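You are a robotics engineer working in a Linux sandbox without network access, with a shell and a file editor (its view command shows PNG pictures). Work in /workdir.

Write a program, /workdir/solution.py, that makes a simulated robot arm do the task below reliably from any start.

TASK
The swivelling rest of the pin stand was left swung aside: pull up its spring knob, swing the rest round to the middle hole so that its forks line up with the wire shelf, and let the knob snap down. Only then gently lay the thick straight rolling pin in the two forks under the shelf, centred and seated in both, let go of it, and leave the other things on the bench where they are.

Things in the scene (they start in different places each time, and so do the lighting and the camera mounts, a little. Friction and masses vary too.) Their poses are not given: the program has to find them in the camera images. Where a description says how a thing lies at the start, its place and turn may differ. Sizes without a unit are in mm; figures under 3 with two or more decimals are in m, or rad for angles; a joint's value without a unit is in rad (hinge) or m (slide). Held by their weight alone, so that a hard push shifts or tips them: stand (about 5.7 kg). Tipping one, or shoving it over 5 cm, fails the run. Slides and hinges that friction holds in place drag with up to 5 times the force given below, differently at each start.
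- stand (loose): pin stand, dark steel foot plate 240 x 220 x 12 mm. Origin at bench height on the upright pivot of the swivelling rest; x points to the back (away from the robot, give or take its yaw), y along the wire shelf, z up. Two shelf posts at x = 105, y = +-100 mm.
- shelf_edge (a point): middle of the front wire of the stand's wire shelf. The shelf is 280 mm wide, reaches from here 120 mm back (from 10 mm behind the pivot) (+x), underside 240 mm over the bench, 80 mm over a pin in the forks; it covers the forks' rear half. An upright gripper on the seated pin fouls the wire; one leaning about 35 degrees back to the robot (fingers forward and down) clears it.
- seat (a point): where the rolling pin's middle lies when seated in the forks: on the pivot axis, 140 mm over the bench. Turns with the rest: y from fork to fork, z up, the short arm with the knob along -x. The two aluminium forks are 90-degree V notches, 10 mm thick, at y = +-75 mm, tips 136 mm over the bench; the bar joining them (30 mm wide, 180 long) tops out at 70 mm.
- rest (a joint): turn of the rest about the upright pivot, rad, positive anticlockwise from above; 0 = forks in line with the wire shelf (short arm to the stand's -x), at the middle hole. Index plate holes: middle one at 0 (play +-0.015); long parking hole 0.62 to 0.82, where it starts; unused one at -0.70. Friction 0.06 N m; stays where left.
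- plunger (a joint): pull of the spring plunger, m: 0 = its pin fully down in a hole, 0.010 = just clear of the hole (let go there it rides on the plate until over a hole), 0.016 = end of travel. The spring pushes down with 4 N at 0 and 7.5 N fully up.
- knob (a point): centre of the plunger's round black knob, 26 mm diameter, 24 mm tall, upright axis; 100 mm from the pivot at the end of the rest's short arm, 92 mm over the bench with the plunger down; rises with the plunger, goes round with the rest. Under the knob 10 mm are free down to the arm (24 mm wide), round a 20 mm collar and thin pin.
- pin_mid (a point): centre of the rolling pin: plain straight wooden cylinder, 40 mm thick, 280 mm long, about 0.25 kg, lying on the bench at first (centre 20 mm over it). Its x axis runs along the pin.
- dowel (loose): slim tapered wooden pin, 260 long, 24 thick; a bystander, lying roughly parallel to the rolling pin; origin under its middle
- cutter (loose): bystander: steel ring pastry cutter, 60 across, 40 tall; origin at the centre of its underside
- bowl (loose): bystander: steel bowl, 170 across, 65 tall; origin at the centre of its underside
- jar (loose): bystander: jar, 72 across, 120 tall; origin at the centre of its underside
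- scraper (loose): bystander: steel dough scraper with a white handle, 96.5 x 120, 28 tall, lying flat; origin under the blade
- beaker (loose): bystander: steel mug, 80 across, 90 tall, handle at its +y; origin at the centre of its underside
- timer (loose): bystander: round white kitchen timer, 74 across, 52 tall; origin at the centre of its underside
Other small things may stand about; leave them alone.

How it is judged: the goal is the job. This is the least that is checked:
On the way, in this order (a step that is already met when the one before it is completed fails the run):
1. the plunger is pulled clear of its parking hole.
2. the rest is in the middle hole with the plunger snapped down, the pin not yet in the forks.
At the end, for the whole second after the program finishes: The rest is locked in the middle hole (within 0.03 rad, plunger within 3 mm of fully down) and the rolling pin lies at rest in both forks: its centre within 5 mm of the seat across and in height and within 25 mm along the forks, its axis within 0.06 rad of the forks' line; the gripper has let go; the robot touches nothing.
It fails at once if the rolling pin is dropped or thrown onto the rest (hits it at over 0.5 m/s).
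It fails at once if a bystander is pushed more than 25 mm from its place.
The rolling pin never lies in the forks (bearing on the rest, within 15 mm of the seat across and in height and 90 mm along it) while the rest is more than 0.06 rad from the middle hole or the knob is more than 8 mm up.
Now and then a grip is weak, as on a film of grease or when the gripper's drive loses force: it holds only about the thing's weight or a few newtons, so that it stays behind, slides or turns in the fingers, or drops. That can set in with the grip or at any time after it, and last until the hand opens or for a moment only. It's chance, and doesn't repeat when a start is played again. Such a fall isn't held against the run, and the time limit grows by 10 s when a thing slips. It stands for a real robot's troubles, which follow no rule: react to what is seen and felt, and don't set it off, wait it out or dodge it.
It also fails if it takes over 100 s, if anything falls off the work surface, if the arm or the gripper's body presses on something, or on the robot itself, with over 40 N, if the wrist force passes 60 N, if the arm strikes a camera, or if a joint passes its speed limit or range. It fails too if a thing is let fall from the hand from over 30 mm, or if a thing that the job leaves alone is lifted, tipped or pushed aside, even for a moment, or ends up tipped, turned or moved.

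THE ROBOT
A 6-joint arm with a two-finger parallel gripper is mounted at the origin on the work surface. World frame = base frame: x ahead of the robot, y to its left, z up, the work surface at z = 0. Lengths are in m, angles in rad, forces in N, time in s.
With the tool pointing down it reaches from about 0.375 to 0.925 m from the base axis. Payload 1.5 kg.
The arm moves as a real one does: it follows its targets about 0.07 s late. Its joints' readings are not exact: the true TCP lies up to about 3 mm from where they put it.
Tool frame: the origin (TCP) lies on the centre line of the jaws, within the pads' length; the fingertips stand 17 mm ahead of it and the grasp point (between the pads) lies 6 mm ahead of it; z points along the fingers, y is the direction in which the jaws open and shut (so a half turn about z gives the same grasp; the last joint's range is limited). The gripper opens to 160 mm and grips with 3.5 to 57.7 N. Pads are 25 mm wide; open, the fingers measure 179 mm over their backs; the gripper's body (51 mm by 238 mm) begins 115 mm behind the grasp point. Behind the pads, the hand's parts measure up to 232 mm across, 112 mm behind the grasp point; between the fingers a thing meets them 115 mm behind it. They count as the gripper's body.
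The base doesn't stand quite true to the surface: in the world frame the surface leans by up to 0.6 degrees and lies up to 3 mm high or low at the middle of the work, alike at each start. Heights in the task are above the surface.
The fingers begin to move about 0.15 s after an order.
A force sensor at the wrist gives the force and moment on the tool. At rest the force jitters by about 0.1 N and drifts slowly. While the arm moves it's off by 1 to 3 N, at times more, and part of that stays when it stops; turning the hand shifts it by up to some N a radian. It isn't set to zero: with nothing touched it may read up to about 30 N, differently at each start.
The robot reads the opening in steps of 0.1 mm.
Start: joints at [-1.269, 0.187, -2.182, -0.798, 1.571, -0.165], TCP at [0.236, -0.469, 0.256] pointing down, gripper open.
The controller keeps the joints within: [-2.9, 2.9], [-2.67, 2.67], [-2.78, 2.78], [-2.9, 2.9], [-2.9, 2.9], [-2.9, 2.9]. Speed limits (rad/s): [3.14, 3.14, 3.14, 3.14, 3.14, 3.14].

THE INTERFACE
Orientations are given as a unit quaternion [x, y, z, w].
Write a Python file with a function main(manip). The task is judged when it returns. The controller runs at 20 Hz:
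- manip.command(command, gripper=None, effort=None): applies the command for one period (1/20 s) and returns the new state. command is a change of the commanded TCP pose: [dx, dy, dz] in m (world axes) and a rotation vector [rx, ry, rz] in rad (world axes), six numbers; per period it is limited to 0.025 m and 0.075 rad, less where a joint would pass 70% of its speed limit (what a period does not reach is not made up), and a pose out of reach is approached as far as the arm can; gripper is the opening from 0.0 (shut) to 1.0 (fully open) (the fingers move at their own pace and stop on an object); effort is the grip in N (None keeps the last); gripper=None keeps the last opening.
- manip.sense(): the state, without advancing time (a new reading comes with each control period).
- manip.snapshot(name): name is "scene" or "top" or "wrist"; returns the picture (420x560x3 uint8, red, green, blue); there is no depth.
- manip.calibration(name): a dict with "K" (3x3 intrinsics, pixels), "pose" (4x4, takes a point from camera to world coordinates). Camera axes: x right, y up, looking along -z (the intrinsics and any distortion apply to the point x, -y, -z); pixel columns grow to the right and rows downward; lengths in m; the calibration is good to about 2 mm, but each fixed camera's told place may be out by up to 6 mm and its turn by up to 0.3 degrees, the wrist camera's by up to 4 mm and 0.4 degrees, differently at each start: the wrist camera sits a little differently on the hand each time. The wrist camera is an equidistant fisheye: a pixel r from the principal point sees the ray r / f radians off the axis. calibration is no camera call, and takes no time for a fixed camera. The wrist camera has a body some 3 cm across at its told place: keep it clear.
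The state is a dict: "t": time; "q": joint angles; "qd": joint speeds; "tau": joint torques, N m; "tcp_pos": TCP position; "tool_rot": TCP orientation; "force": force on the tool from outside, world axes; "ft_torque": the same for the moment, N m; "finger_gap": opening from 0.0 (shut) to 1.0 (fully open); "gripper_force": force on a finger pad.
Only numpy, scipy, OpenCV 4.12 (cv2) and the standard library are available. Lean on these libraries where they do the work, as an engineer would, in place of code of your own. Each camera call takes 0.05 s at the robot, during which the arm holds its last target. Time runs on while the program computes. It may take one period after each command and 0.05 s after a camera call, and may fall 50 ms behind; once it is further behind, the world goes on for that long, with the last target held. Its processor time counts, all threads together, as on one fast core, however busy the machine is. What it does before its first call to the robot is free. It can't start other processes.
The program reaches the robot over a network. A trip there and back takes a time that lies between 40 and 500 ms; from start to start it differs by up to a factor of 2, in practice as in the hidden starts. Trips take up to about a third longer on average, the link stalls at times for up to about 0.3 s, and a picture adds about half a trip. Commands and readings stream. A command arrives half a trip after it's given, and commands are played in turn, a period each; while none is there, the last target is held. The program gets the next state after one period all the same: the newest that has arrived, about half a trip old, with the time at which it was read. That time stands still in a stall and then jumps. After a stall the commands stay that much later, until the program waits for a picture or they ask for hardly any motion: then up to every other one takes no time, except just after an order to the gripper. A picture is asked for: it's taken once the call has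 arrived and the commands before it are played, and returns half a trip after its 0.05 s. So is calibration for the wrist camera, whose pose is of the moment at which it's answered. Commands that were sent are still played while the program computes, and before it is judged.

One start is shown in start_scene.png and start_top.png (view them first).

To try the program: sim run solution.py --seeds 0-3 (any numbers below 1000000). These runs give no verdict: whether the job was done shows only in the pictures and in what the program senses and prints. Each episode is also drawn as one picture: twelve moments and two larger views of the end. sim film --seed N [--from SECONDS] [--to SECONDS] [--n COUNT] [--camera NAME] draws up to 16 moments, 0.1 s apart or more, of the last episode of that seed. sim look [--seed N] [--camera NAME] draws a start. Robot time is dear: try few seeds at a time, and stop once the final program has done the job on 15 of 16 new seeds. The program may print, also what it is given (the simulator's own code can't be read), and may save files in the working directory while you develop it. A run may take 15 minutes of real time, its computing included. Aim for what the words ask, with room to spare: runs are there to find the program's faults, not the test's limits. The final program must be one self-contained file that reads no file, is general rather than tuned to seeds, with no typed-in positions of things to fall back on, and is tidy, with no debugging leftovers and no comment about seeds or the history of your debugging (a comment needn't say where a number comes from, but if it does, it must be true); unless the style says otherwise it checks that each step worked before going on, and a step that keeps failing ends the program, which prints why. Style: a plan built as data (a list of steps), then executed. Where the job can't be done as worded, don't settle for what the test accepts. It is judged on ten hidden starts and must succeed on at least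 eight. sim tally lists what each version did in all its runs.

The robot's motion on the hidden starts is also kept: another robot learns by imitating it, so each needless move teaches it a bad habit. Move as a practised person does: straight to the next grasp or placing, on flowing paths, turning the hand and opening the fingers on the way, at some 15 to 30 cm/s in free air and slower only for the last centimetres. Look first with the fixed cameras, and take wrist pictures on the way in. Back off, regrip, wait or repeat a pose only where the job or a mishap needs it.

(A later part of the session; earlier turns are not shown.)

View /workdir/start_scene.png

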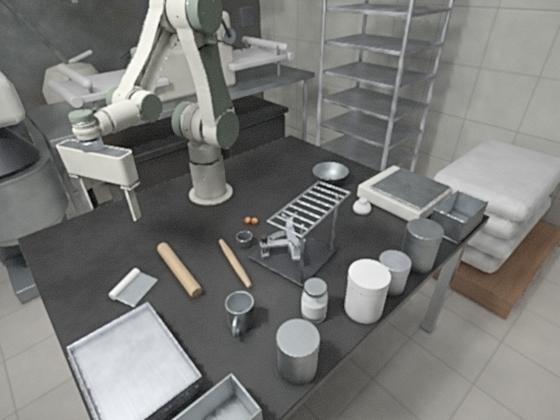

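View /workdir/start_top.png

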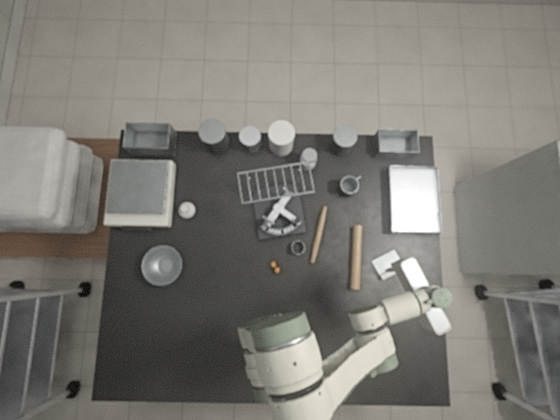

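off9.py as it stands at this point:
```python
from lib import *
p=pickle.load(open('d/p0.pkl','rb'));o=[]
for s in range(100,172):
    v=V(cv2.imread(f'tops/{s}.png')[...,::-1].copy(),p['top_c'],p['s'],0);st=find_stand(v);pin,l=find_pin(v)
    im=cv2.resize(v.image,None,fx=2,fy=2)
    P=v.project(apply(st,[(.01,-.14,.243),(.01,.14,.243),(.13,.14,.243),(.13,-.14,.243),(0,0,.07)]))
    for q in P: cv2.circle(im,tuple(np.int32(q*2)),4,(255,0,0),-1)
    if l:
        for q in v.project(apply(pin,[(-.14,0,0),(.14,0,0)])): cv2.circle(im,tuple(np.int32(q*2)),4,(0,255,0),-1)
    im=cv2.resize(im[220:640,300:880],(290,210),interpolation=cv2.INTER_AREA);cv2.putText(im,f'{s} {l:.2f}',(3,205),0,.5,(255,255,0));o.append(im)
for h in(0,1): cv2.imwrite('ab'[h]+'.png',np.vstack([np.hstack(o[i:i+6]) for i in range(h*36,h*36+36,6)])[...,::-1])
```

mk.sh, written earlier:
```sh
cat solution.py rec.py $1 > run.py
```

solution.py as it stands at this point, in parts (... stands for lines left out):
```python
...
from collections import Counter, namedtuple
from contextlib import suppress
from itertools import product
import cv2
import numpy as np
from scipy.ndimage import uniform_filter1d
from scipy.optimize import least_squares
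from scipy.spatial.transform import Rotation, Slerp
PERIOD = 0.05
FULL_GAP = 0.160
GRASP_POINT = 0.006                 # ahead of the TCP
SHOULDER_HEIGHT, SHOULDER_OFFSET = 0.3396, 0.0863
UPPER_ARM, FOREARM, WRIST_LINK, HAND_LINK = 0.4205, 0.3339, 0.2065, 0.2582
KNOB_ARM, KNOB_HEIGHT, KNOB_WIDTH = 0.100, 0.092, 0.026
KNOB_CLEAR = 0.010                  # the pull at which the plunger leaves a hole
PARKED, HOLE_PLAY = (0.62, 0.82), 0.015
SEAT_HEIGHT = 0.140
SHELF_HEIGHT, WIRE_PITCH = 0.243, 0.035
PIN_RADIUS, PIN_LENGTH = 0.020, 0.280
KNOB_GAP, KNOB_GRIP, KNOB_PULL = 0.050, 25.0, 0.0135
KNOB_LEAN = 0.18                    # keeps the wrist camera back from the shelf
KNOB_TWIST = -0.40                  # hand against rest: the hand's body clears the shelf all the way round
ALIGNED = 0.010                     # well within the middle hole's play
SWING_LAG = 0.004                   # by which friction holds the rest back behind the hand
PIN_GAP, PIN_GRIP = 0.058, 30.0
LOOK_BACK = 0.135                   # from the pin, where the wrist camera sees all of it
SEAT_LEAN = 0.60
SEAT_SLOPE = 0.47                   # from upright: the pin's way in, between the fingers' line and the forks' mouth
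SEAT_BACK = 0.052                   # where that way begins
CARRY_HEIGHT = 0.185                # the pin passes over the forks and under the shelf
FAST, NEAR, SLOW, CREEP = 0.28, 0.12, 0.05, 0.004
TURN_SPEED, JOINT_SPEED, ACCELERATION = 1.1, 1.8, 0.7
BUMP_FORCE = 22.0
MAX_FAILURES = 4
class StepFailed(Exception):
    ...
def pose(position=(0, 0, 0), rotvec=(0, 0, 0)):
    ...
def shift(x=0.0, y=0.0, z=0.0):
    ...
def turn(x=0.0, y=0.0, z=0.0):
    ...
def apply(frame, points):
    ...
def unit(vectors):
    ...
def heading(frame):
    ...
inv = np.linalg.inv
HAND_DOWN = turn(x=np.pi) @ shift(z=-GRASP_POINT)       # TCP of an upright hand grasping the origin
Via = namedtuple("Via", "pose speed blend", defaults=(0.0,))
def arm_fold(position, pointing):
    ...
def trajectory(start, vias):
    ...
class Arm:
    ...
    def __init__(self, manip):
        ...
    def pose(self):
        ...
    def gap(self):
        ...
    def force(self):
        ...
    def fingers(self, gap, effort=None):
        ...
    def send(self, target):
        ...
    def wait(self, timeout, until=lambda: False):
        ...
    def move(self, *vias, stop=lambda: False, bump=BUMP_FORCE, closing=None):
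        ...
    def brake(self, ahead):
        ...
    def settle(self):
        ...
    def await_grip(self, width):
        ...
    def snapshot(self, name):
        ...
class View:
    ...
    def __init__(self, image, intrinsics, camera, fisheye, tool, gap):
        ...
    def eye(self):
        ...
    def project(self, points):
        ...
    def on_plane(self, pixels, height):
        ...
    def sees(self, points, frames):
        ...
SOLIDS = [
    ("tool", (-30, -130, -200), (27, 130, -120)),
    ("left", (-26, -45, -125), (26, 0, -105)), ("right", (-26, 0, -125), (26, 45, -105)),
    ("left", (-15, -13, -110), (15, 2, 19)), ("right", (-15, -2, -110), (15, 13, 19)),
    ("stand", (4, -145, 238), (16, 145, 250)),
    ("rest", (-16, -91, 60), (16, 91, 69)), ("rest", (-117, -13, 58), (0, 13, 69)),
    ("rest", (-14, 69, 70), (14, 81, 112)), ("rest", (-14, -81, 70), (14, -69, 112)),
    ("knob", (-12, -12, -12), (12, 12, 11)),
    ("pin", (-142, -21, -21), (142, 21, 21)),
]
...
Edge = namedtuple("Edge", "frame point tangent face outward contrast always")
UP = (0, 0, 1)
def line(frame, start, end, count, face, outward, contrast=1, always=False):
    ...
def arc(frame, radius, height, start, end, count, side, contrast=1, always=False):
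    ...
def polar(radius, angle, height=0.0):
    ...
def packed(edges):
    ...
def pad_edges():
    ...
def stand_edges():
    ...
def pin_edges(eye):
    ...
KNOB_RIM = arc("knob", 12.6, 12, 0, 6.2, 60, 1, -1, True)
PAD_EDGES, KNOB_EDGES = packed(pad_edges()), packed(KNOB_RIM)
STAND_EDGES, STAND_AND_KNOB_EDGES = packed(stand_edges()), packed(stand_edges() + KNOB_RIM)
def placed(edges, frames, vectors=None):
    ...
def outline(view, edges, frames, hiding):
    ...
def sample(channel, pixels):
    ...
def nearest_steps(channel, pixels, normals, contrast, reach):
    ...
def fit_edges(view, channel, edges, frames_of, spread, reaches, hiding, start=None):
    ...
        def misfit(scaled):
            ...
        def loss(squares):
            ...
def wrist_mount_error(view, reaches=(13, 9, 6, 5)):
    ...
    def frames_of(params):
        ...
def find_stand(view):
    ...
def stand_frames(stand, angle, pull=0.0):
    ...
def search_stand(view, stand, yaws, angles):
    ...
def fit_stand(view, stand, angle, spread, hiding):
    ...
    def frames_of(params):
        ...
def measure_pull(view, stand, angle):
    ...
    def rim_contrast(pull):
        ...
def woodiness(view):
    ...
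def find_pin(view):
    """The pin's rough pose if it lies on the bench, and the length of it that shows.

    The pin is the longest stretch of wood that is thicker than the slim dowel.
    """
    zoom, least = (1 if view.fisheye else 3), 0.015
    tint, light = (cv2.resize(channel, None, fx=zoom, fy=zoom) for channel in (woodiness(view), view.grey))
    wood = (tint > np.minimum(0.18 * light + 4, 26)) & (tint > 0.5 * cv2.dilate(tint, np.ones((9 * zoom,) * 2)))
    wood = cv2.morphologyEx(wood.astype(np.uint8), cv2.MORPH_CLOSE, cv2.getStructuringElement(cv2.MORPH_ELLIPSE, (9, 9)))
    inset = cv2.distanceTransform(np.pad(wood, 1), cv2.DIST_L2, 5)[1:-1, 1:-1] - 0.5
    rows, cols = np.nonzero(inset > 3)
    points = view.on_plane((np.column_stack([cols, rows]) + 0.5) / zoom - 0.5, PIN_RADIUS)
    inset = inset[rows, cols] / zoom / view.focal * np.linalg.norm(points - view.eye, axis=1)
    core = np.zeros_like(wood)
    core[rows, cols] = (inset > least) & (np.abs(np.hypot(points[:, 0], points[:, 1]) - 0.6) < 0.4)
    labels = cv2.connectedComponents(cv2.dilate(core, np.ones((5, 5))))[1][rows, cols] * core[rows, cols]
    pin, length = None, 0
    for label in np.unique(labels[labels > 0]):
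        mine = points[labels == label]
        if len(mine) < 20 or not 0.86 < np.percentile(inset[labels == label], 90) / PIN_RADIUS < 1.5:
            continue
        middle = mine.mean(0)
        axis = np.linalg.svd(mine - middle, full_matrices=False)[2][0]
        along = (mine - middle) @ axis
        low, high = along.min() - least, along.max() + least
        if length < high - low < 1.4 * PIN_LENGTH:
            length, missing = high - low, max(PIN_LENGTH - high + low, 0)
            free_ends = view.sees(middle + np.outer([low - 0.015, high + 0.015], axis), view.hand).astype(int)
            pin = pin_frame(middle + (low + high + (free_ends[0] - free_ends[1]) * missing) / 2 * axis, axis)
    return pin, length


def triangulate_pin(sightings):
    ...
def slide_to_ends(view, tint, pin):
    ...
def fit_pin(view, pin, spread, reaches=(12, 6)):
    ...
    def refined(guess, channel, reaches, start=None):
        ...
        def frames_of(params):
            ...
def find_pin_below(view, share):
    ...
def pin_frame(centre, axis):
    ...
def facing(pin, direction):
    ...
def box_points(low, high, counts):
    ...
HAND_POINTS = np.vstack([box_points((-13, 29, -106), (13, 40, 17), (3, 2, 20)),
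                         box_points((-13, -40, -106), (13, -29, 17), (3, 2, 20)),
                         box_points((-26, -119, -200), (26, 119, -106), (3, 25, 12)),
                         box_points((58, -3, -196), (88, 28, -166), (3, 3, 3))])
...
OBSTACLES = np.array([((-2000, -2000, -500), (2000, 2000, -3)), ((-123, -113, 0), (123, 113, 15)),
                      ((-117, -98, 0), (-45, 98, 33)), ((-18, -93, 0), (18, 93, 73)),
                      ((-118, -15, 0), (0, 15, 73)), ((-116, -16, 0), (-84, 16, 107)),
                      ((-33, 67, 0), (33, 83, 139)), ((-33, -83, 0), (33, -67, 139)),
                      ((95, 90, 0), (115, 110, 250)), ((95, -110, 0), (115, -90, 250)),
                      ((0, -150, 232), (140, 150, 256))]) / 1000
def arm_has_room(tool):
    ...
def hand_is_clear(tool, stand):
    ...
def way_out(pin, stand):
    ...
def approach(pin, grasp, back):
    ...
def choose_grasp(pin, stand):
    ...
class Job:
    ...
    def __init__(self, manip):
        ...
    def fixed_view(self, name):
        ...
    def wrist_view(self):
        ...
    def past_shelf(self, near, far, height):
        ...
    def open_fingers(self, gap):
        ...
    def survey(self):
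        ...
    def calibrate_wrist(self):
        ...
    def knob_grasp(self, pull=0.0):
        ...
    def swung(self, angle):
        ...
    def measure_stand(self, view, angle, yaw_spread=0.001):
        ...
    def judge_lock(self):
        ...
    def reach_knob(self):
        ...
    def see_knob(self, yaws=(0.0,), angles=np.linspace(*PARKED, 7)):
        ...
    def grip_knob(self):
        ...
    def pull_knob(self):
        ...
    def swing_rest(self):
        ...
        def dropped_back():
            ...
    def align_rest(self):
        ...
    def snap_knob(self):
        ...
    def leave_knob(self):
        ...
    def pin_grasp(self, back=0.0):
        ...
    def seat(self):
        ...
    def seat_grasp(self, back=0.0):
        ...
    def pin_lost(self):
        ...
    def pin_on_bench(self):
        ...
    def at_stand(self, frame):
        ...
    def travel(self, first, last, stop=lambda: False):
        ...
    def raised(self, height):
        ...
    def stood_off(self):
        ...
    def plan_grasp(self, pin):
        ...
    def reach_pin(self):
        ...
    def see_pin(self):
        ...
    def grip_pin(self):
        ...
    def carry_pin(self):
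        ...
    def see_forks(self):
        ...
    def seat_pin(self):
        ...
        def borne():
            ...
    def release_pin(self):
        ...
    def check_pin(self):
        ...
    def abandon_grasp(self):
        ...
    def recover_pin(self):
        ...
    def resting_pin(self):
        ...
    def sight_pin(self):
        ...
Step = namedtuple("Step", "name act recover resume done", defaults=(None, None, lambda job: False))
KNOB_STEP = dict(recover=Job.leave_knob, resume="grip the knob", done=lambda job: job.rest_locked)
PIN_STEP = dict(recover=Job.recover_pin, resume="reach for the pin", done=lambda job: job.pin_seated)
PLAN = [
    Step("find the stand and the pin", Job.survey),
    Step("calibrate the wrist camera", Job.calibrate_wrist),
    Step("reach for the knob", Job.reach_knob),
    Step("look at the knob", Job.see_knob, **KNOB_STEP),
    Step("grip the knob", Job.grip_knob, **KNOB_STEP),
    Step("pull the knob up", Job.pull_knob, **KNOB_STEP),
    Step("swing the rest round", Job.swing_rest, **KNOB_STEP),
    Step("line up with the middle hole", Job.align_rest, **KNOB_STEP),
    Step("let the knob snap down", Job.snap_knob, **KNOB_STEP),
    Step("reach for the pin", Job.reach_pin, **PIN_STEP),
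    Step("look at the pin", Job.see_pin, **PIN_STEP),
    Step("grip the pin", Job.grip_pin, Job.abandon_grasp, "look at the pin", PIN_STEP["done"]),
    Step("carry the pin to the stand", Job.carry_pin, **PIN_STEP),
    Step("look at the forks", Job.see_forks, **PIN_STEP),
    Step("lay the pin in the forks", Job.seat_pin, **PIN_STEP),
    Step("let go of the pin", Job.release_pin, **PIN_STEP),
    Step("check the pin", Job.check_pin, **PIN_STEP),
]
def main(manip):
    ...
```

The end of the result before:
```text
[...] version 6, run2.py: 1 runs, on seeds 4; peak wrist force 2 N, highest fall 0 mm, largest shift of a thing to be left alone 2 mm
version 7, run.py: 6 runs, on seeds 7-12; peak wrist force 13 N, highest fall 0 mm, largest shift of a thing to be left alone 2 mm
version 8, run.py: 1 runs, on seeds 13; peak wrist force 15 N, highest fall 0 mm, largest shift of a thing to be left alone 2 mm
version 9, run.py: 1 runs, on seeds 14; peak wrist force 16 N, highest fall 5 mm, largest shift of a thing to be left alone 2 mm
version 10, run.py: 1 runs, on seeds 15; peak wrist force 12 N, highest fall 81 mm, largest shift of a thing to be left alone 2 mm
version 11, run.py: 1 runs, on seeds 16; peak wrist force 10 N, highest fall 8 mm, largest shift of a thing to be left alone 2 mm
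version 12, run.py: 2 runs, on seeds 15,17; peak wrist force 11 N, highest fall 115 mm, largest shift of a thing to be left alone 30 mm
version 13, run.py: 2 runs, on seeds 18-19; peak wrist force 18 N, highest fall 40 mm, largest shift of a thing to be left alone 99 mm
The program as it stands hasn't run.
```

```bash
cd /workdir && sed -n 770,855p solution.py; awk 'length>120{print FILENAME": "FNR": "length}' solution.py; python -m pyflakes solution.py 2>&1 | head
```

```text
    def judge_lock(self):
        """With the knob let go: within the hole's play it must be down; a little off, it must look so."""
        self.rest_locked = abs(self.angle) < HOLE_PLAY or (abs(self.angle) < 0.025 and self.pull < 0.6 * KNOB_CLEAR)

    def reach_knob(self):
        start, above = self.arm.target, shift(z=0.06) @ self.knob_grasp()
        self.arm.fingers(KNOB_GAP)
        self.arm.move(Via(self.past_shelf(above, start, 0.22), FAST, 0.2), Via(above, FAST))

    def see_knob(self, yaws=(0.0,), angles=np.linspace(*PARKED, 7)):
        view = self.wrist_view()
        with suppress(StepFailed):
            self.wrist_mount = self.wrist_mount @ wrist_mount_error(view, (4,))
        view.camera = self.arm.pose @ self.wrist_mount
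        self.stand, angle = search_stand(view, self.stand, yaws, angles)
        self.measure_stand(view, angle, 0.03)
        self.judge_lock()

    def grip_knob(self):
        grasp = self.knob_grasp(0.0 if self.angle > PARKED[0] - 0.03 else KNOB_CLEAR)
        self.unloaded = self.arm.force
        self.arm.move(Via(shift(z=0.03) @ grasp, NEAR, 0.02), Via(grasp, 0.08), closing=KNOB_GRIP)
        if not self.arm.await_grip(KNOB_WIDTH):
            raise StepFailed("the knob isn't between the fingers")

    def pull_knob(self):
        self.arm.move(Via(self.knob_grasp(KNOB_PULL), SLOW))
        self.measure_stand(self.wrist_view(), self.angle)
        if self.unloaded[2] - self.arm.force[2] < 5.5:
            raise StepFailed("the knob stayed behind")

    def swing_rest(self):
        """Slowly while the plunger could drop back into the parking hole, watching for the spring's pull to go."""
        loaded, edge = self.arm.force[2], self.swung(PARKED[0] - 0.05)[:3, 3]
        onward = self.swung(0)[:3, 3] - edge

        def dropped_back():
            return self.arm.force[2] > loaded + 4.5 and (self.arm.pose[:3, 3] - edge) @ onward < 0

        angles = np.linspace(self.angle, -np.sign(self.angle) * SWING_LAG, 15)[1:]
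        vias = (Via(self.swung(angle), 0.04 if angle > PARKED[0] - 0.1 else 0.08) for angle in angles)
        if not self.arm.move(*vias, stop=dropped_back, bump=18):
            raise StepFailed("the knob slipped from the fingers")

    def align_rest(self):
        for _ in range(4):
            self.measure_stand(self.wrist_view(), 0.0)
            if abs(self.angle) < ALIGNED or (abs(self.angle) < 0.02 and self.pull < 0.003):
                return
            self.arm.move(Via(self.swung(-np.sign(self.angle) * SWING_LAG), SLOW))
        raise StepFailed("the rest doesn't line up with the middle hole")

    def snap_knob(self):
        self.arm.fingers(KNOB_GAP)
        self.arm.wait(0.3)
        self.measure_stand(self.wrist_view(), 0.0)
        self.open_fingers(KNOB_GAP)
        self.judge_lock()
        if not self.rest_locked:
            raise StepFailed("the knob didn't snap down")

    def leave_knob(self):
        """After a mishap: let go and look again, allowing for any turn of the rest and some of the stand."""
        self.open_fingers(KNOB_GAP)
        rise = self.knob_grasp()[2, 3] + 0.06 - self.arm.target[2, 3]
        self.arm.move(Via(shift(z=rise) @ self.arm.target, NEAR))
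        self.see_knob(np.linspace(-0.15, 0.15, 5), np.arange(-0.12, PARKED[1] + 0.03, 0.04))

    # -- the pin

    def pin_grasp(self, back=0.0):
        return approach(self.pin, self.grasp, back)

    def seat(self):
        """The seated pin's frame, rolled as the leaning hand holds it."""
        return self.stand @ shift(z=SEAT_HEIGHT) @ turn(y=-SEAT_LEAN) @ turn(z=self.pin_side * np.pi / 2)

    def seat_grasp(self, back=0.0):
        """The hand that holds the pin at the seat, or some way back along its way in."""
        return shift(*(self.stand @ turn(y=-SEAT_SLOPE))[:3, 2] * back) @ self.seat() @ self.hold

    def pin_lost(self):
        return self.arm.gap < 2 * PIN_RADIUS - 0.004

    def pin_on_bench(self):
        return self.pin[2, 3] < 1.4 * PIN_RADIUS
solution.py: 539: 121
```

```bash
cd /workdir && python - <<'E'
s=open('solution.py').read()
a="""    wood = cv2.morphologyEx(wood.astype(np.uint8), cv2.MORPH_CLOSE, cv2.getStructuringElement(cv2.MORPH_ELLIPSE, (9, 9)))
"""
b="""    disc = cv2.getStructuringElement(cv2.MORPH_ELLIPSE, (9, 9))
    wood = cv2.morphologyEx(wood.astype(np.uint8), cv2.MORPH_CLOSE, disc)
"""
assert a in s
open('solution.py','w').write(s.replace(a,b))
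E
sh mk.sh; sim run run.py --seeds 106,113,154; sim tally | tail -2
```

```text
seed 106: ran (22.35 s, 0.32 s of it while the program computed)
  peaks (forces smoothed over 0.04 s; joint_speed as a share of its limit): {'wrist_N': 8.37, 'joint_speed': 0.43}
  printed:
       0.00 survey          [ 512.73 -268.71   20.  ] [-0.98 -0.21  0.  ] g  roll 0.00
       4.05 see_knob        [649.07  99.66  -5.37] yaw 0.1096 ang 0.8209 pull 2.0
       6.28 pull_knob       [648.76  98.62  -4.54] yaw 0.1093 ang 0.8127 pull 12.0 F [ 2.58 -0.02 -7.5 ]
       8.87 align_rest      [649.65  99.59  -4.48] yaw 0.1103 ang 0.0046 pull 13.0 F [ 4.23  1.46 -7.12]
       9.37 snap_knob       [649.69  99.45  -4.48] yaw 0.1111 ang 0.0013 pull 0.0 F [1.06 1.56 0.41]
      12.16 see_pin         [ 514.34 -266.68   16.56] [0.98 0.22 0.01] g 0.0 roll 0.00
      17.01 see_forks       [649.75  98.56  -4.79] yaw 0.1117 ang 0.0013 pull 0.0 inhand [ 0. -0.  6.] tilt -0.000
      17.49 seat_pin        dz 1.5
      19.09 release_pin     press 5.5
      20.42 check_pin       [  2.66  -0.22 137.29] [ 0.01  1.   -0.01]
    Done: the rest is locked and the pin lies in its forks.
    rec r56228
seed 113: ran (20.59 s, 0.23 s of it while the program computed)
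  peaks (forces smoothed over 0.04 s; joint_speed as a share of its limit): {'wrist_N': 8.03, 'joint_speed': 0.47}
  printed:
       0.00 survey          [ 493.05 -273.38   20.  ] [-0.97 -0.25  0.  ] g  roll 0.00
       3.55 see_knob        [637.09  45.86  -4.  ] yaw 0.1838 ang 0.7098 pull -4.0
       5.59 pull_knob       [636.71  46.01  -4.65] yaw 0.1840 ang 0.7049 pull 11.0 F [ 2.08  0.65 -7.53]
       7.82 align_rest      [637.19  46.57  -3.63] yaw 0.1828 ang 0.0005 pull 12.0 F [ 3.08  0.91 -7.3 ]
       8.28 snap_knob       [637.22  46.46  -3.88] yaw 0.1826 ang 0.0016 pull 0.0 F [1.31 1.53 0.28]
      10.82 see_pin         [ 488.23 -276.9    18.99] [0.97 0.26 0.02] g 0.0 roll 0.00
      15.33 see_forks       [638.31  45.6   -3.06] yaw 0.1825 ang 0.0016 pull 0.0 inhand [ 0. -0.  6.] tilt -0.000
      15.82 seat_pin        dz 0.4
      17.52 release_pin     press 7.1
      18.72 check_pin       [ -0.65  -0.65 139.  ] [ 0.01  1.   -0.01]
    Done: the rest is locked and the pin lies in its forks.
    rec r03775
seed 154: ran (23.49 s, 0.43 s of it while the program computed)
  peaks (forces smoothed over 0.04 s; joint_speed as a share of its limit): {'wrist_N': 11.31, 'joint_speed': 0.43}
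  printed:
       0.00 survey          [ 428.07 -264.6    20.  ] [-0.83 -0.56  0.  ] g  roll 0.00
       3.93 see_knob        [578.64 239.03  -3.66] yaw 0.0012 ang 0.7980 pull 4.0
       5.94 pull_knob       [578.01 239.01  -4.25] yaw 0.0006 ang 0.7993 pull 13.0 F [ 3.52  1.62 -7.52]
       8.39 align_rest      [578.76 239.51  -3.57] yaw -0.0009 ang -0.0002 pull 15.0 F [ 7.06 -0.15 -7.06]
       9.47 snap_knob       [578.99 239.74  -3.63] yaw -0.0012 ang -0.0026 pull 4.0 F [-0.66 -0.82  0.26]
      12.98 see_pin         [ 437.37 -264.19   16.76] [0.83 0.56 0.01] g 0.0 roll 0.00
      17.81 see_forks       [578.85 238.32  -3.46] yaw -0.0014 ang -0.0026 pull 4.0 inhand [ 0. -0.  6.] tilt -0.000
      18.21 seat_pin        dz -1.4
      20.53 release_pin     press 10.0
      21.69 check_pin       [  0.52  -0.46 138.53] [0.01 1.   0.  ]
    Done: the rest is locked and the pin lies in its forks.
    rec r12223
seed 106 drawn, picture: /workdir/pics/film_31_106.png
seed 113 drawn, picture: /workdir/pics/film_31_113.png
seed 154 drawn, picture: /workdir/pics/film_31_154.png
3 run
version 14, run.py: 3 runs, on seeds 106,113,154; peak wrist force 11 N, highest fall 0 mm, largest shift of a thing to be left alone 2 mm
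The program as it stands hasn't run.
```

View /workdir/pics/film_31_154.png

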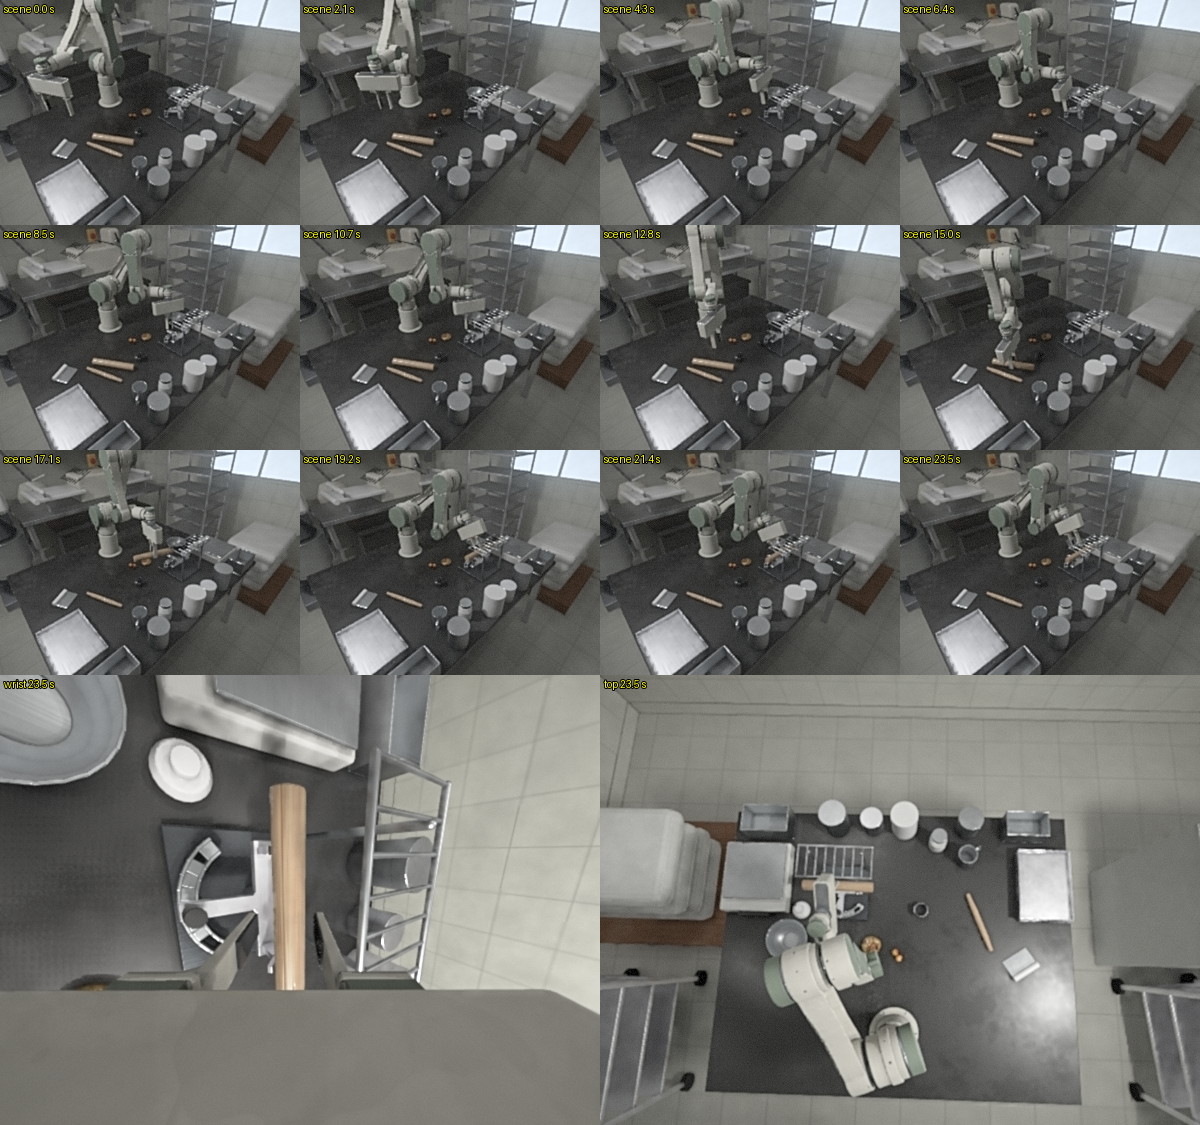

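```bash
cd /workdir && cat inj.py i2.py > x.py; sh mk.sh x.py; sim run run.py --seeds 18; sim tally | tail -2
```

```text
seed 18: stopped at 33.15 s: the force at the wrist passed 60 N (33.15 s, 0.38 s of it while the program computed)
  peaks (forces smoothed over 0.04 s; joint_speed as a share of its limit): {'wrist_N': 60.67, 'joint_speed': 0.57}
  printed:
       0.00 survey          [ 420.41 -277.33   20.  ] [-0.98  0.19  0.  ] g  roll 0.00
       3.88 see_knob        [611.56  97.13  -3.44] yaw -0.0538 ang 0.8111 pull -4.0
       6.15 pull_knob       [611.02  97.15  -4.17] yaw -0.0542 ang 0.8045 pull 11.0 F [ 3.85 -0.9  -7.43]
       8.74 align_rest      [611.97  97.83  -3.75] yaw -0.0558 ang 0.0039 pull 12.0 F [ 5.96 -0.86 -7.37]
       9.29 snap_knob       [611.74  97.29  -3.77] yaw -0.0560 ang 0.0071 pull -1.0 F [-0.72  0.85  0.25]
      12.25 see_pin         [ 421.75 -280.56   12.55] [ 0.98 -0.19  0.03] g 0.0 roll 0.00
    INJECT pin drops over stand 16.2083
    rec r99178
      17.07 see_forks       [611.74  97.29  -3.77] yaw -0.0560 ang 0.0071 pull -1.0 inhand [ 0. -0.  6.] tilt -0.000
    17.6 s, look at the forks: the pin has slipped in the fingers
      23.27 see_pin         [462.95 -29.49  21.27] [-0.44 -0.9  -0.06] g 0.0 roll 0.00
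    rec r99178
    25.6 s, grip the pin: the pin isn't between the fingers
    rec r99178
      27.73 see_pin         [462.95 -29.49  21.27] [-0.44 -0.9  -0.06] g 0.0 roll 0.00
    28.2 s, look at the pin: the pin isn't under the hand
      31.22 see_pin         [346.11   7.22  16.43] [-0.4  -0.92  0.01] g 0.0 roll -0.30
seed 18 drawn, picture: /workdir/pics/film_32_18.png
1 run
version 15, run.py: 1 runs, on seeds 18; peak wrist force 61 N, highest fall 28 mm, largest shift of a thing to be left alone 21 mm
The program as it stands hasn't run.
```

```bash
cd /workdir && sim film --seed 18 --from 16 --to 33.2 --n 16 --camera scene; sim film --seed 18 --from 16 --to 33.2 --n 16 --camera wrist; cat trace.py lib.py
```

View /workdir/pics/film_32_18.png

```text
picture: /workdir/pics/part_3_18.png
picture: /workdir/pics/part_4_18.png
import sys,pickle,numpy as np
np.set_printoptions(suppress=True,linewidth=200)
log,shots,cal=pickle.load(open(f'd/{sys.argv[1]}.pkl','rb'));a,b=map(float,sys.argv[2:4]);st=int(sys.argv[4]) if len(sys.argv)>4 else 1
c=shots[0][2]['tcp_pos'].copy()
for k,(cmd,g,e,s) in enumerate(log):
    c=c+cmd[:3]
    if a<=s['t']<=b and k%st==0: print(f"{s['t']:.2f}",(c*1e3).round(1),((s['tcp_pos']-c)*1e3).round(1),(s['force']).round(1),g,round(s['finger_gap']*160,1),round(s['gripper_force'],1),abs(s['qd']).max().round(3))
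import solution as S
from solution import *;import pickle,time,sys,glob
np.set_printoptions(suppress=True,precision=4,linewidth=200)
def T(s): return pose(s['tcp_pos'],Rotation.from_quat(s['tool_rot']).as_rotvec())
def V(im,c,s,f): return View(im,c['K'],c['pose'],f,T(s),s['finger_gap']*.16)
def load(k):
    log,shots,cal=pickle.load(open(f'd/{k}.pkl','rb'));c,s=cal['wrist'];mount=inv(T(s))@c['pose'];out=[];E=None
    for n,im,s,i in shots:
        if n!='wrist': out.append(V(im,cal[n][0],s,False));continue
        v=V(im,dict(K=c['K'],pose=T(s)@mount),s,True)
        if E is None: E=wrist_mount_error(v)
        v.camera=v.camera@E;out.append(v)
    return out,E
def over(v,items,z=3,box=(130,60,400,360)):
    o=cv2.resize(v.image,None,fx=z,fy=z,interpolation=cv2.INTER_CUBIC)
    for edges,frames,hid,col in items:
        for p in outline(v,edges,frames,hid)[1]: cv2.circle(o,tuple(np.int32(((p+.5)*z-.5)*16)),20,col,-1,16,4)
    return o[box[1]*z:box[3]*z,box[0]*z:box[2]*z]
def pe(v,f,col): return (pin_edges(apply(inv(f),v.eye)),{'pin':f},v.hand,col)
```

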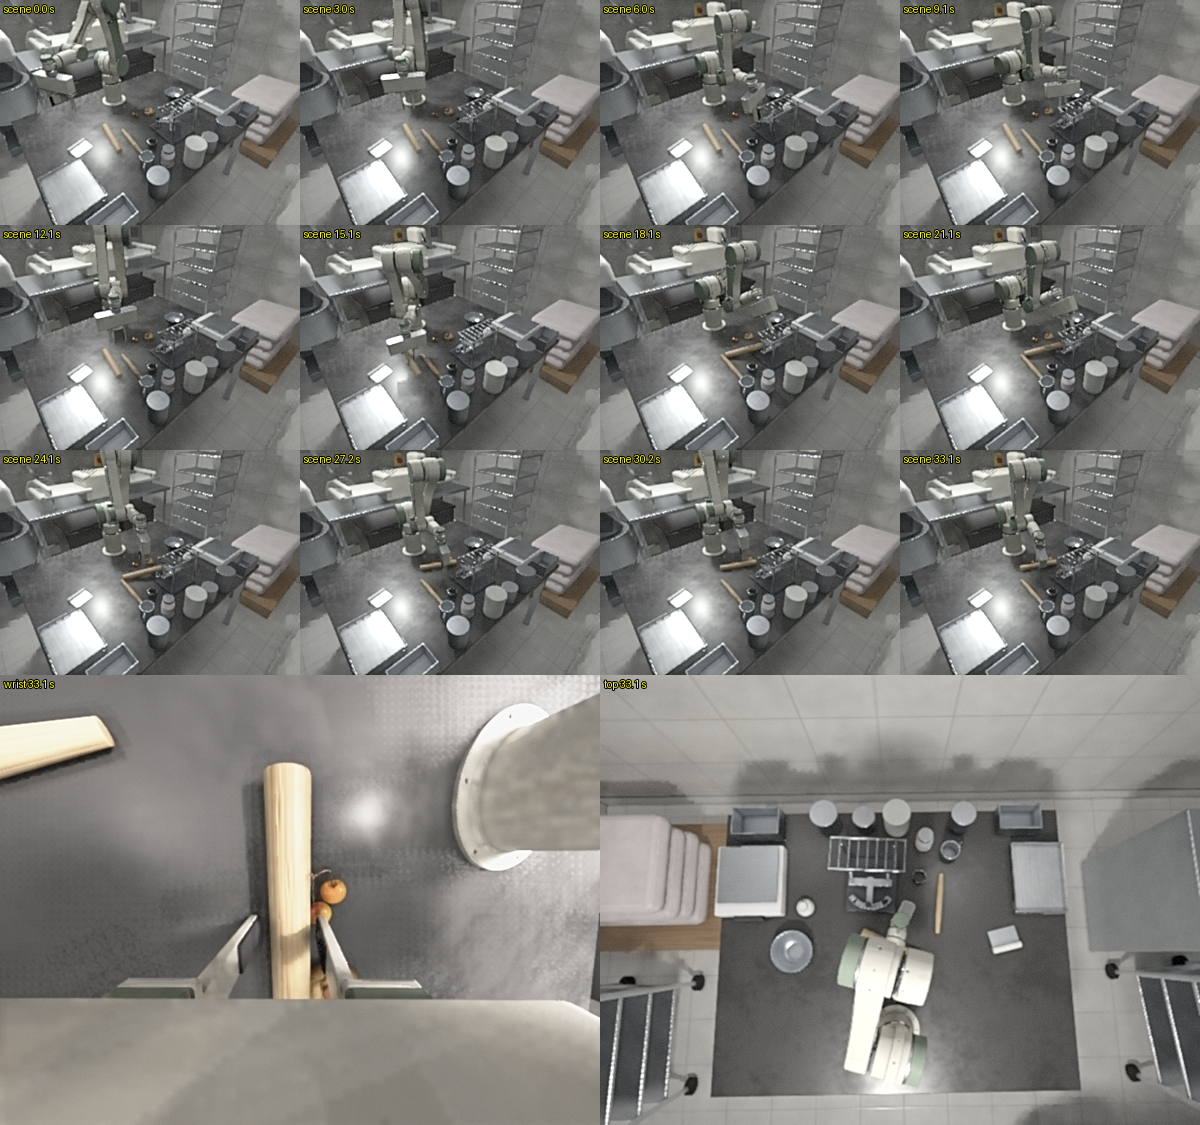

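View /workdir/pics/part_4_18.png

```bash
cd /workdir && python trace.py r99178 23 27.8 2
```

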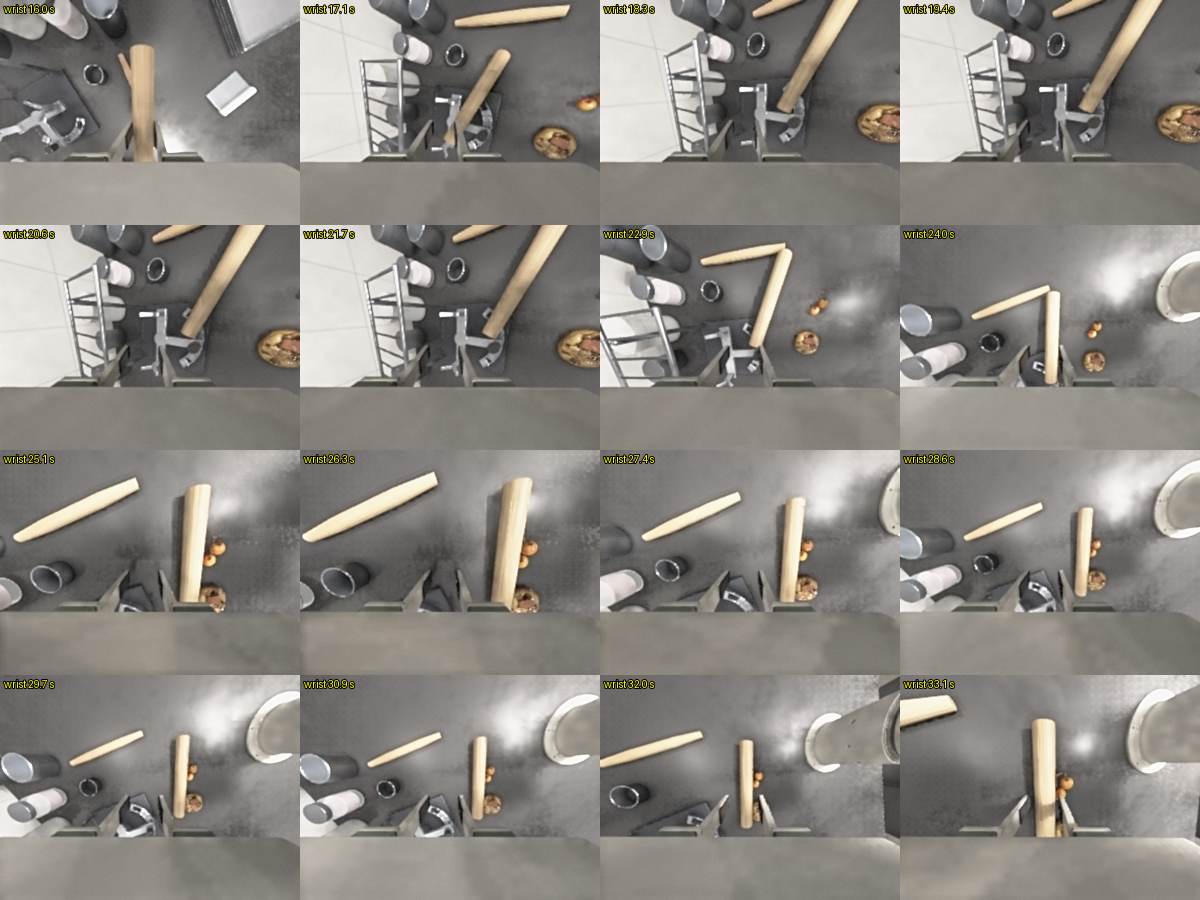

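```text
23.04 [473.2 -40.1 158.7] [36.5 62.7 23.4] [-4.6 -9.8  0.4] 0.3625 58.0 0.0 1.192
23.13 [469.9 -46.1 156.7] [32.  46.4 24.7] [ -4.2 -10.5   1.4] 0.3625 58.0 0.0 0.512
23.23 [469.2 -47.5 156.3] [19.3 26.  17.7] [ -6.9 -11.8   0.5] 0.3625 58.0 0.0 0.444
23.32 [469.2 -47.5 156.3] [ 8.4 11.3 10.4] [ -5.4 -11.4   0. ] 0.3625 58.0 0.0 0.33
23.93 [469.  -47.2 154.9] [ 1.8 -5.6  6.2] [ -5.6 -10.8   0.7] 0.3625 58.0 0.0 0.003
24.02 [468.2 -45.4 148.1] [ 2.6 -7.3 12.9] [ -5.6 -10.8   0.8] 0.3625 58.0 0.0 0.002
24.13 [466.6 -42.  134.7] [  4.2 -10.7  26.3] [ -5.7 -10.7   0.8] 0.3625 58.0 0.0 0.001
24.23 [464.3 -36.9 114.9] [  7.1 -15.9  46.1] [ -5.6 -10.9   1.4] 0.3625 58.0 0.0 0.096
24.33 [462.  -31.9  93.9] [ 10.5 -20.3  64.5] [ -5.1 -10.6   2.4] 0.3625 58.0 0.0 0.366
24.43 [460.9 -29.   78.3] [ 10.6 -20.7  69.7] [ -5.2 -11.1   2.1] 0.3625 58.0 0.0 0.694
24.53 [460.4 -27.3  66.1] [  9.4 -18.1  64.8] [ -5.8 -10.6   2.1] 0.3625 58.0 0.0 1.021
24.63 [460.4 -26.2  54.1] [  5.8 -13.7  53.8] [ -5.6 -10.5   0.9] 0.3625 58.0 0.0 1.017
24.73 [460.6 -25.6  42.2] [  1.9 -10.2  44.9] [ -5.4 -10.5   0.5] 0.3625 58.0 0.0 0.726
24.82 [460.9 -25.   30.8] [ 1.3 -9.1 43.8] [ -5.7 -10.6   0.6] 0.3625 58.0 0.0 0.537
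24.91 [461.1 -24.6  23.8] [ 1.7 -8.3 41.7] [ -5.  -10.3   1.1] 0.3625 58.0 0.0 0.478
25.02 [461.1 -24.6  22.3] [ 1.7 -7.2 29.5] [ -5.2 -10.6   1.1] 0.0 58.0 0.0 0.478
25.12 [461.1 -24.6  22.3] [ 2.1 -6.6 17.6] [ -5.1 -10.9   0.9] 0.0 58.0 0.0 0.457
25.23 [461.1 -24.6  22.3] [ 1.5 -6.   8.1] [ -5.8 -10.9   1.3] 0.0 58.0 0.0 0.265
25.33 [461.1 -24.6  22.3] [ 1.4 -5.7  3.1] [ -5.8 -10.4   0.1] 0.0 58.0 0.0 0.055
25.43 [461.1 -24.6  22.3] [ 2.3 -5.6  3.9] [ -5.6 -10.5   1.1] 0.0 53.6 0.0 0.023
25.52 [461.1 -24.6  22.3] [ 2.9 -5.8  4.9] [ -5.5 -10.8   1.3] 0.0 37.6 0.0 0.02
25.63 [461.1 -24.6  22.3] [ 2.6 -5.6  5.2] [ -5.6 -10.7   1. ] 0.3625 14.3 0.0 0.008
25.73 [461.1 -24.6  22.3] [ 2.3 -5.5  5.2] [ -5.3 -10.6   0.9] 0.3625 2.0 0.0 0.003
25.83 [461.1 -24.6  22.3] [ 2.2 -5.5  5.2] [ -5.5 -10.6   1.1] 0.3625 0.4 0.0 0.003
25.93 [461.1 -24.6  22.3] [ 2.1 -5.5  5.1] [ -5.3 -10.7   0.9] 0.3625 0.4 0.0 0.002
26.02 [461.1 -24.6  22.3] [ 2.1 -5.4  5.1] [ -5.4 -10.8   1. ] 0.3625 0.4 0.0 0.002
26.13 [461.1 -24.6  22.3] [ 2.  -5.4  5.1] [ -5.4 -10.5   1.1] 0.3625 14.5 0.0 0.002
26.20 [461.1 -24.6  22.3] [ 2.  -5.4  5.1] [ -5.5 -10.7   1.2] 0.3625 27.4 0.0 0.002
26.32 [461.1 -24.6  22.3] [ 2.  -5.4  5.1] [ -5.4 -10.7   1. ] 0.3625 50.6 0.0 0.002
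26.41 [461.1 -24.6  23.8] [ 2.  -5.3  3.6] [ -5.5 -10.8   1.1] 0.3625 56.9 0.0 0.002
26.53 [460.9 -25.   30.7] [ 2.2 -5.  -3.2] [ -5.2 -10.5   1. ] 0.3625 57.9 0.0 0.003
26.63 [460.6 -25.5  42. ] [  2.5  -4.4 -14.6] [ -5.3 -10.7   0.9] 0.3625 58.0 0.0 0.001
26.73 [460.3 -26.2  54. ] [  2.6  -3.8 -26.5] [ -5.2 -10.8   0.8] 0.3625 58.0 0.0 0.053
26.82 [460.  -26.8  66. ] [  1.9  -2.9 -36.6] [ -5.1 -10.8  -0.1] 0.3625 58.0 0.0 0.208
26.93 [459.7 -27.4  78. ] [  1.8  -2.2 -39. ] [ -5.7 -10.4   0.7] 0.3625 58.0 0.0 0.456
27.02 [459.4 -28.   89.9] [  2.4  -2.1 -39.1] [ -5.9 -10.4   1.3] 0.3625 58.0 0.0 0.505
27.12 [459.1 -28.6 101.9] [  2.7  -2.1 -38.4] [ -5.1 -10.7   0.6] 0.3625 58.0 0.0 0.496
27.23 [458.8 -29.2 113.9] [  2.5  -2.1 -37.3] [ -5.4 -10.7   0.2] 0.3625 58.0 0.0 0.495
27.32 [458.6 -29.8 125.9] [  2.4  -2.  -39.3] [ -5.4 -11.    0.3] 0.3625 58.0 0.0 0.495
27.41 [458.3 -30.4 137.9] [  2.   -1.8 -40.3] [ -5.2 -10.3   0.9] 0.3625 58.0 0.0 0.508
27.53 [458.  -31.  149.1] [  0.7  -1.6 -37.1] [ -4.9 -11.    0.5] 0.3625 58.0 0.0 0.527
27.62 [457.8 -31.3 155.8] [  0.5  -1.8 -32.7] [ -4.9 -10.3   0.8] 0.3625 58.0 0.0 0.538
27.73 [457.8 -31.4 157.1] [  0.   -2.3 -21.2] [ -5.  -10.4   1.2] 0.3625 58.0 0.0 0.546
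```

```bash
cd /workdir && cat > off9.py <<'E'
from lib import *
def clutter(view,pin,along):
    xs=np.arange(-0.07,0.14,0.003)
    pts=np.stack(np.meshgrid(xs,(-0.04,-0.034,-0.028,0.028,0.034,0.04),-0.005),-1)[:,:,0]
    col=np.log(sample(view.image,view.project(apply(pin,pts)))+20.)
    odd=np.maximum(np.abs(col-np.median(col,axis=1,keepdims=True)).max(2),np.ptp(col,axis=2))
    return np.percentile(odd[:,np.abs(xs-along)<0.016],90)
for f in sorted(glob.glob('d/r*.pkl')):
    try: vs,E=load(f[2:-4])
    except Exception as e: print(f,'x');continue
    for i,v in enumerate(vs):
        t=v.hand['tool']
        if v.fisheye and abs(t[2,3]-.15)<.015 and abs(v.hand['left'][:3,3]-v.hand['right'][:3,3]).max()>.04 and abs(np.linalg.norm(v.hand['left'][:3,3]-v.hand['right'][:3,3])-.058)<.002:
            try: p=find_pin_below(v,.4)
            except StepFailed: p=None
            if p is None: continue
            p=facing(p,t[:3,0]); print(f,i,np.array([clutter(v,p,a) for a in (0,.025,-.025,.045,-.045)]).round(2),(apply(inv(t),p[:3,3])*1e3).round())
E
python off9.py
```

```text
d/r03775.pkl 6 [0.13 0.08 0.27 0.03 0.5 ] [ -3.   2. 141.]
d/r05199.pkl 7 [0.04 0.08 0.07 0.08 0.12] [  1. -11. 146.]
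d/r07284.pkl 7 [0.18 0.15 0.19 0.18 0.62] [ -7.   4. 145.]
d/r07284.pkl 19 [0.62 0.4  0.67 0.59 0.7 ] [  6.   2. 132.]
d/r12223.pkl 7 [0.19 0.07 0.27 0.05 0.44] [  7.   5. 145.]
d/r29875.pkl 6 [0.11 0.09 0.14 0.05 0.2 ] [  1.  -2. 145.]
d/r32096.pkl 9 [0.1  0.08 0.23 0.08 0.38] [  4.   4. 142.]
d/r32096.pkl 12 [0.1  0.08 0.26 0.1  0.34] [-18.  -0. 143.]
d/r33866.pkl 10 [0.09 0.03 0.55 0.04 0.68] [  4.  13. 143.]
d/r33866.pkl 18 [0.1  0.49 0.76 0.44 0.82] [  1.  14. 137.]
d/r37806.pkl 6 [0.13 0.13 0.12 0.13 0.13] [  4.   0. 144.]
d/r38436.pkl 6 [0.05 0.14 0.12 0.13 0.18] [ -2.   0. 145.]
d/r45557.pkl 6 [0.06 0.07 0.14 0.11 0.07] [-22.   1. 143.]
d/r54189.pkl 6 [0.09 0.05 0.1  0.05 0.1 ] [  4.  -8. 146.]
d/r56228.pkl 6 [0.21 0.22 0.27 0.22 0.28] [  3.  -1. 143.]
d/r57814.pkl 6 [0.09 0.09 0.1  0.09 0.1 ] [  3.  -7. 146.]
d/r58007.pkl 6 [0.09 0.16 0.09 0.13 0.1 ] [  5.  -7. 145.]
d/r58912.pkl 6 [0.07 0.06 0.06 0.09 0.1 ] [  0.  -5. 143.]
d/r67472.pkl 6 [0.09 0.09 0.13 0.09 0.16] [ -1.   2. 120.]
d/r67472.pkl 10 [0.08 0.09 0.1  0.08 0.16] [  7.  -2. 119.]
d/r72723.pkl 7 [0.11 0.2  0.13 0.15 0.43] [ -0.   6. 142.]
d/r82044.pkl 8 [0.18 0.21 0.18 0.22 0.48] [ -2.   2. 144.]
d/r88030.pkl 10 [0.12 0.14 0.12 0.14 0.6 ] [ -1.   0. 146.]
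d/r91404.pkl 8 [0.06 0.06 0.08 0.07 0.07] [  2.  -7. 143.]
d/r96913.pkl 6 [0.15 0.09 0.18 0.06 0.2 ] [ -2.  -1. 120.]
d/r99178.pkl 6 [0.16 0.09 0.2  0.04 0.44] [  2.   3. 148.]
d/r99178.pkl 15 [0.07 0.05 0.59 0.16 0.97] [-17.  17. 140.]
```

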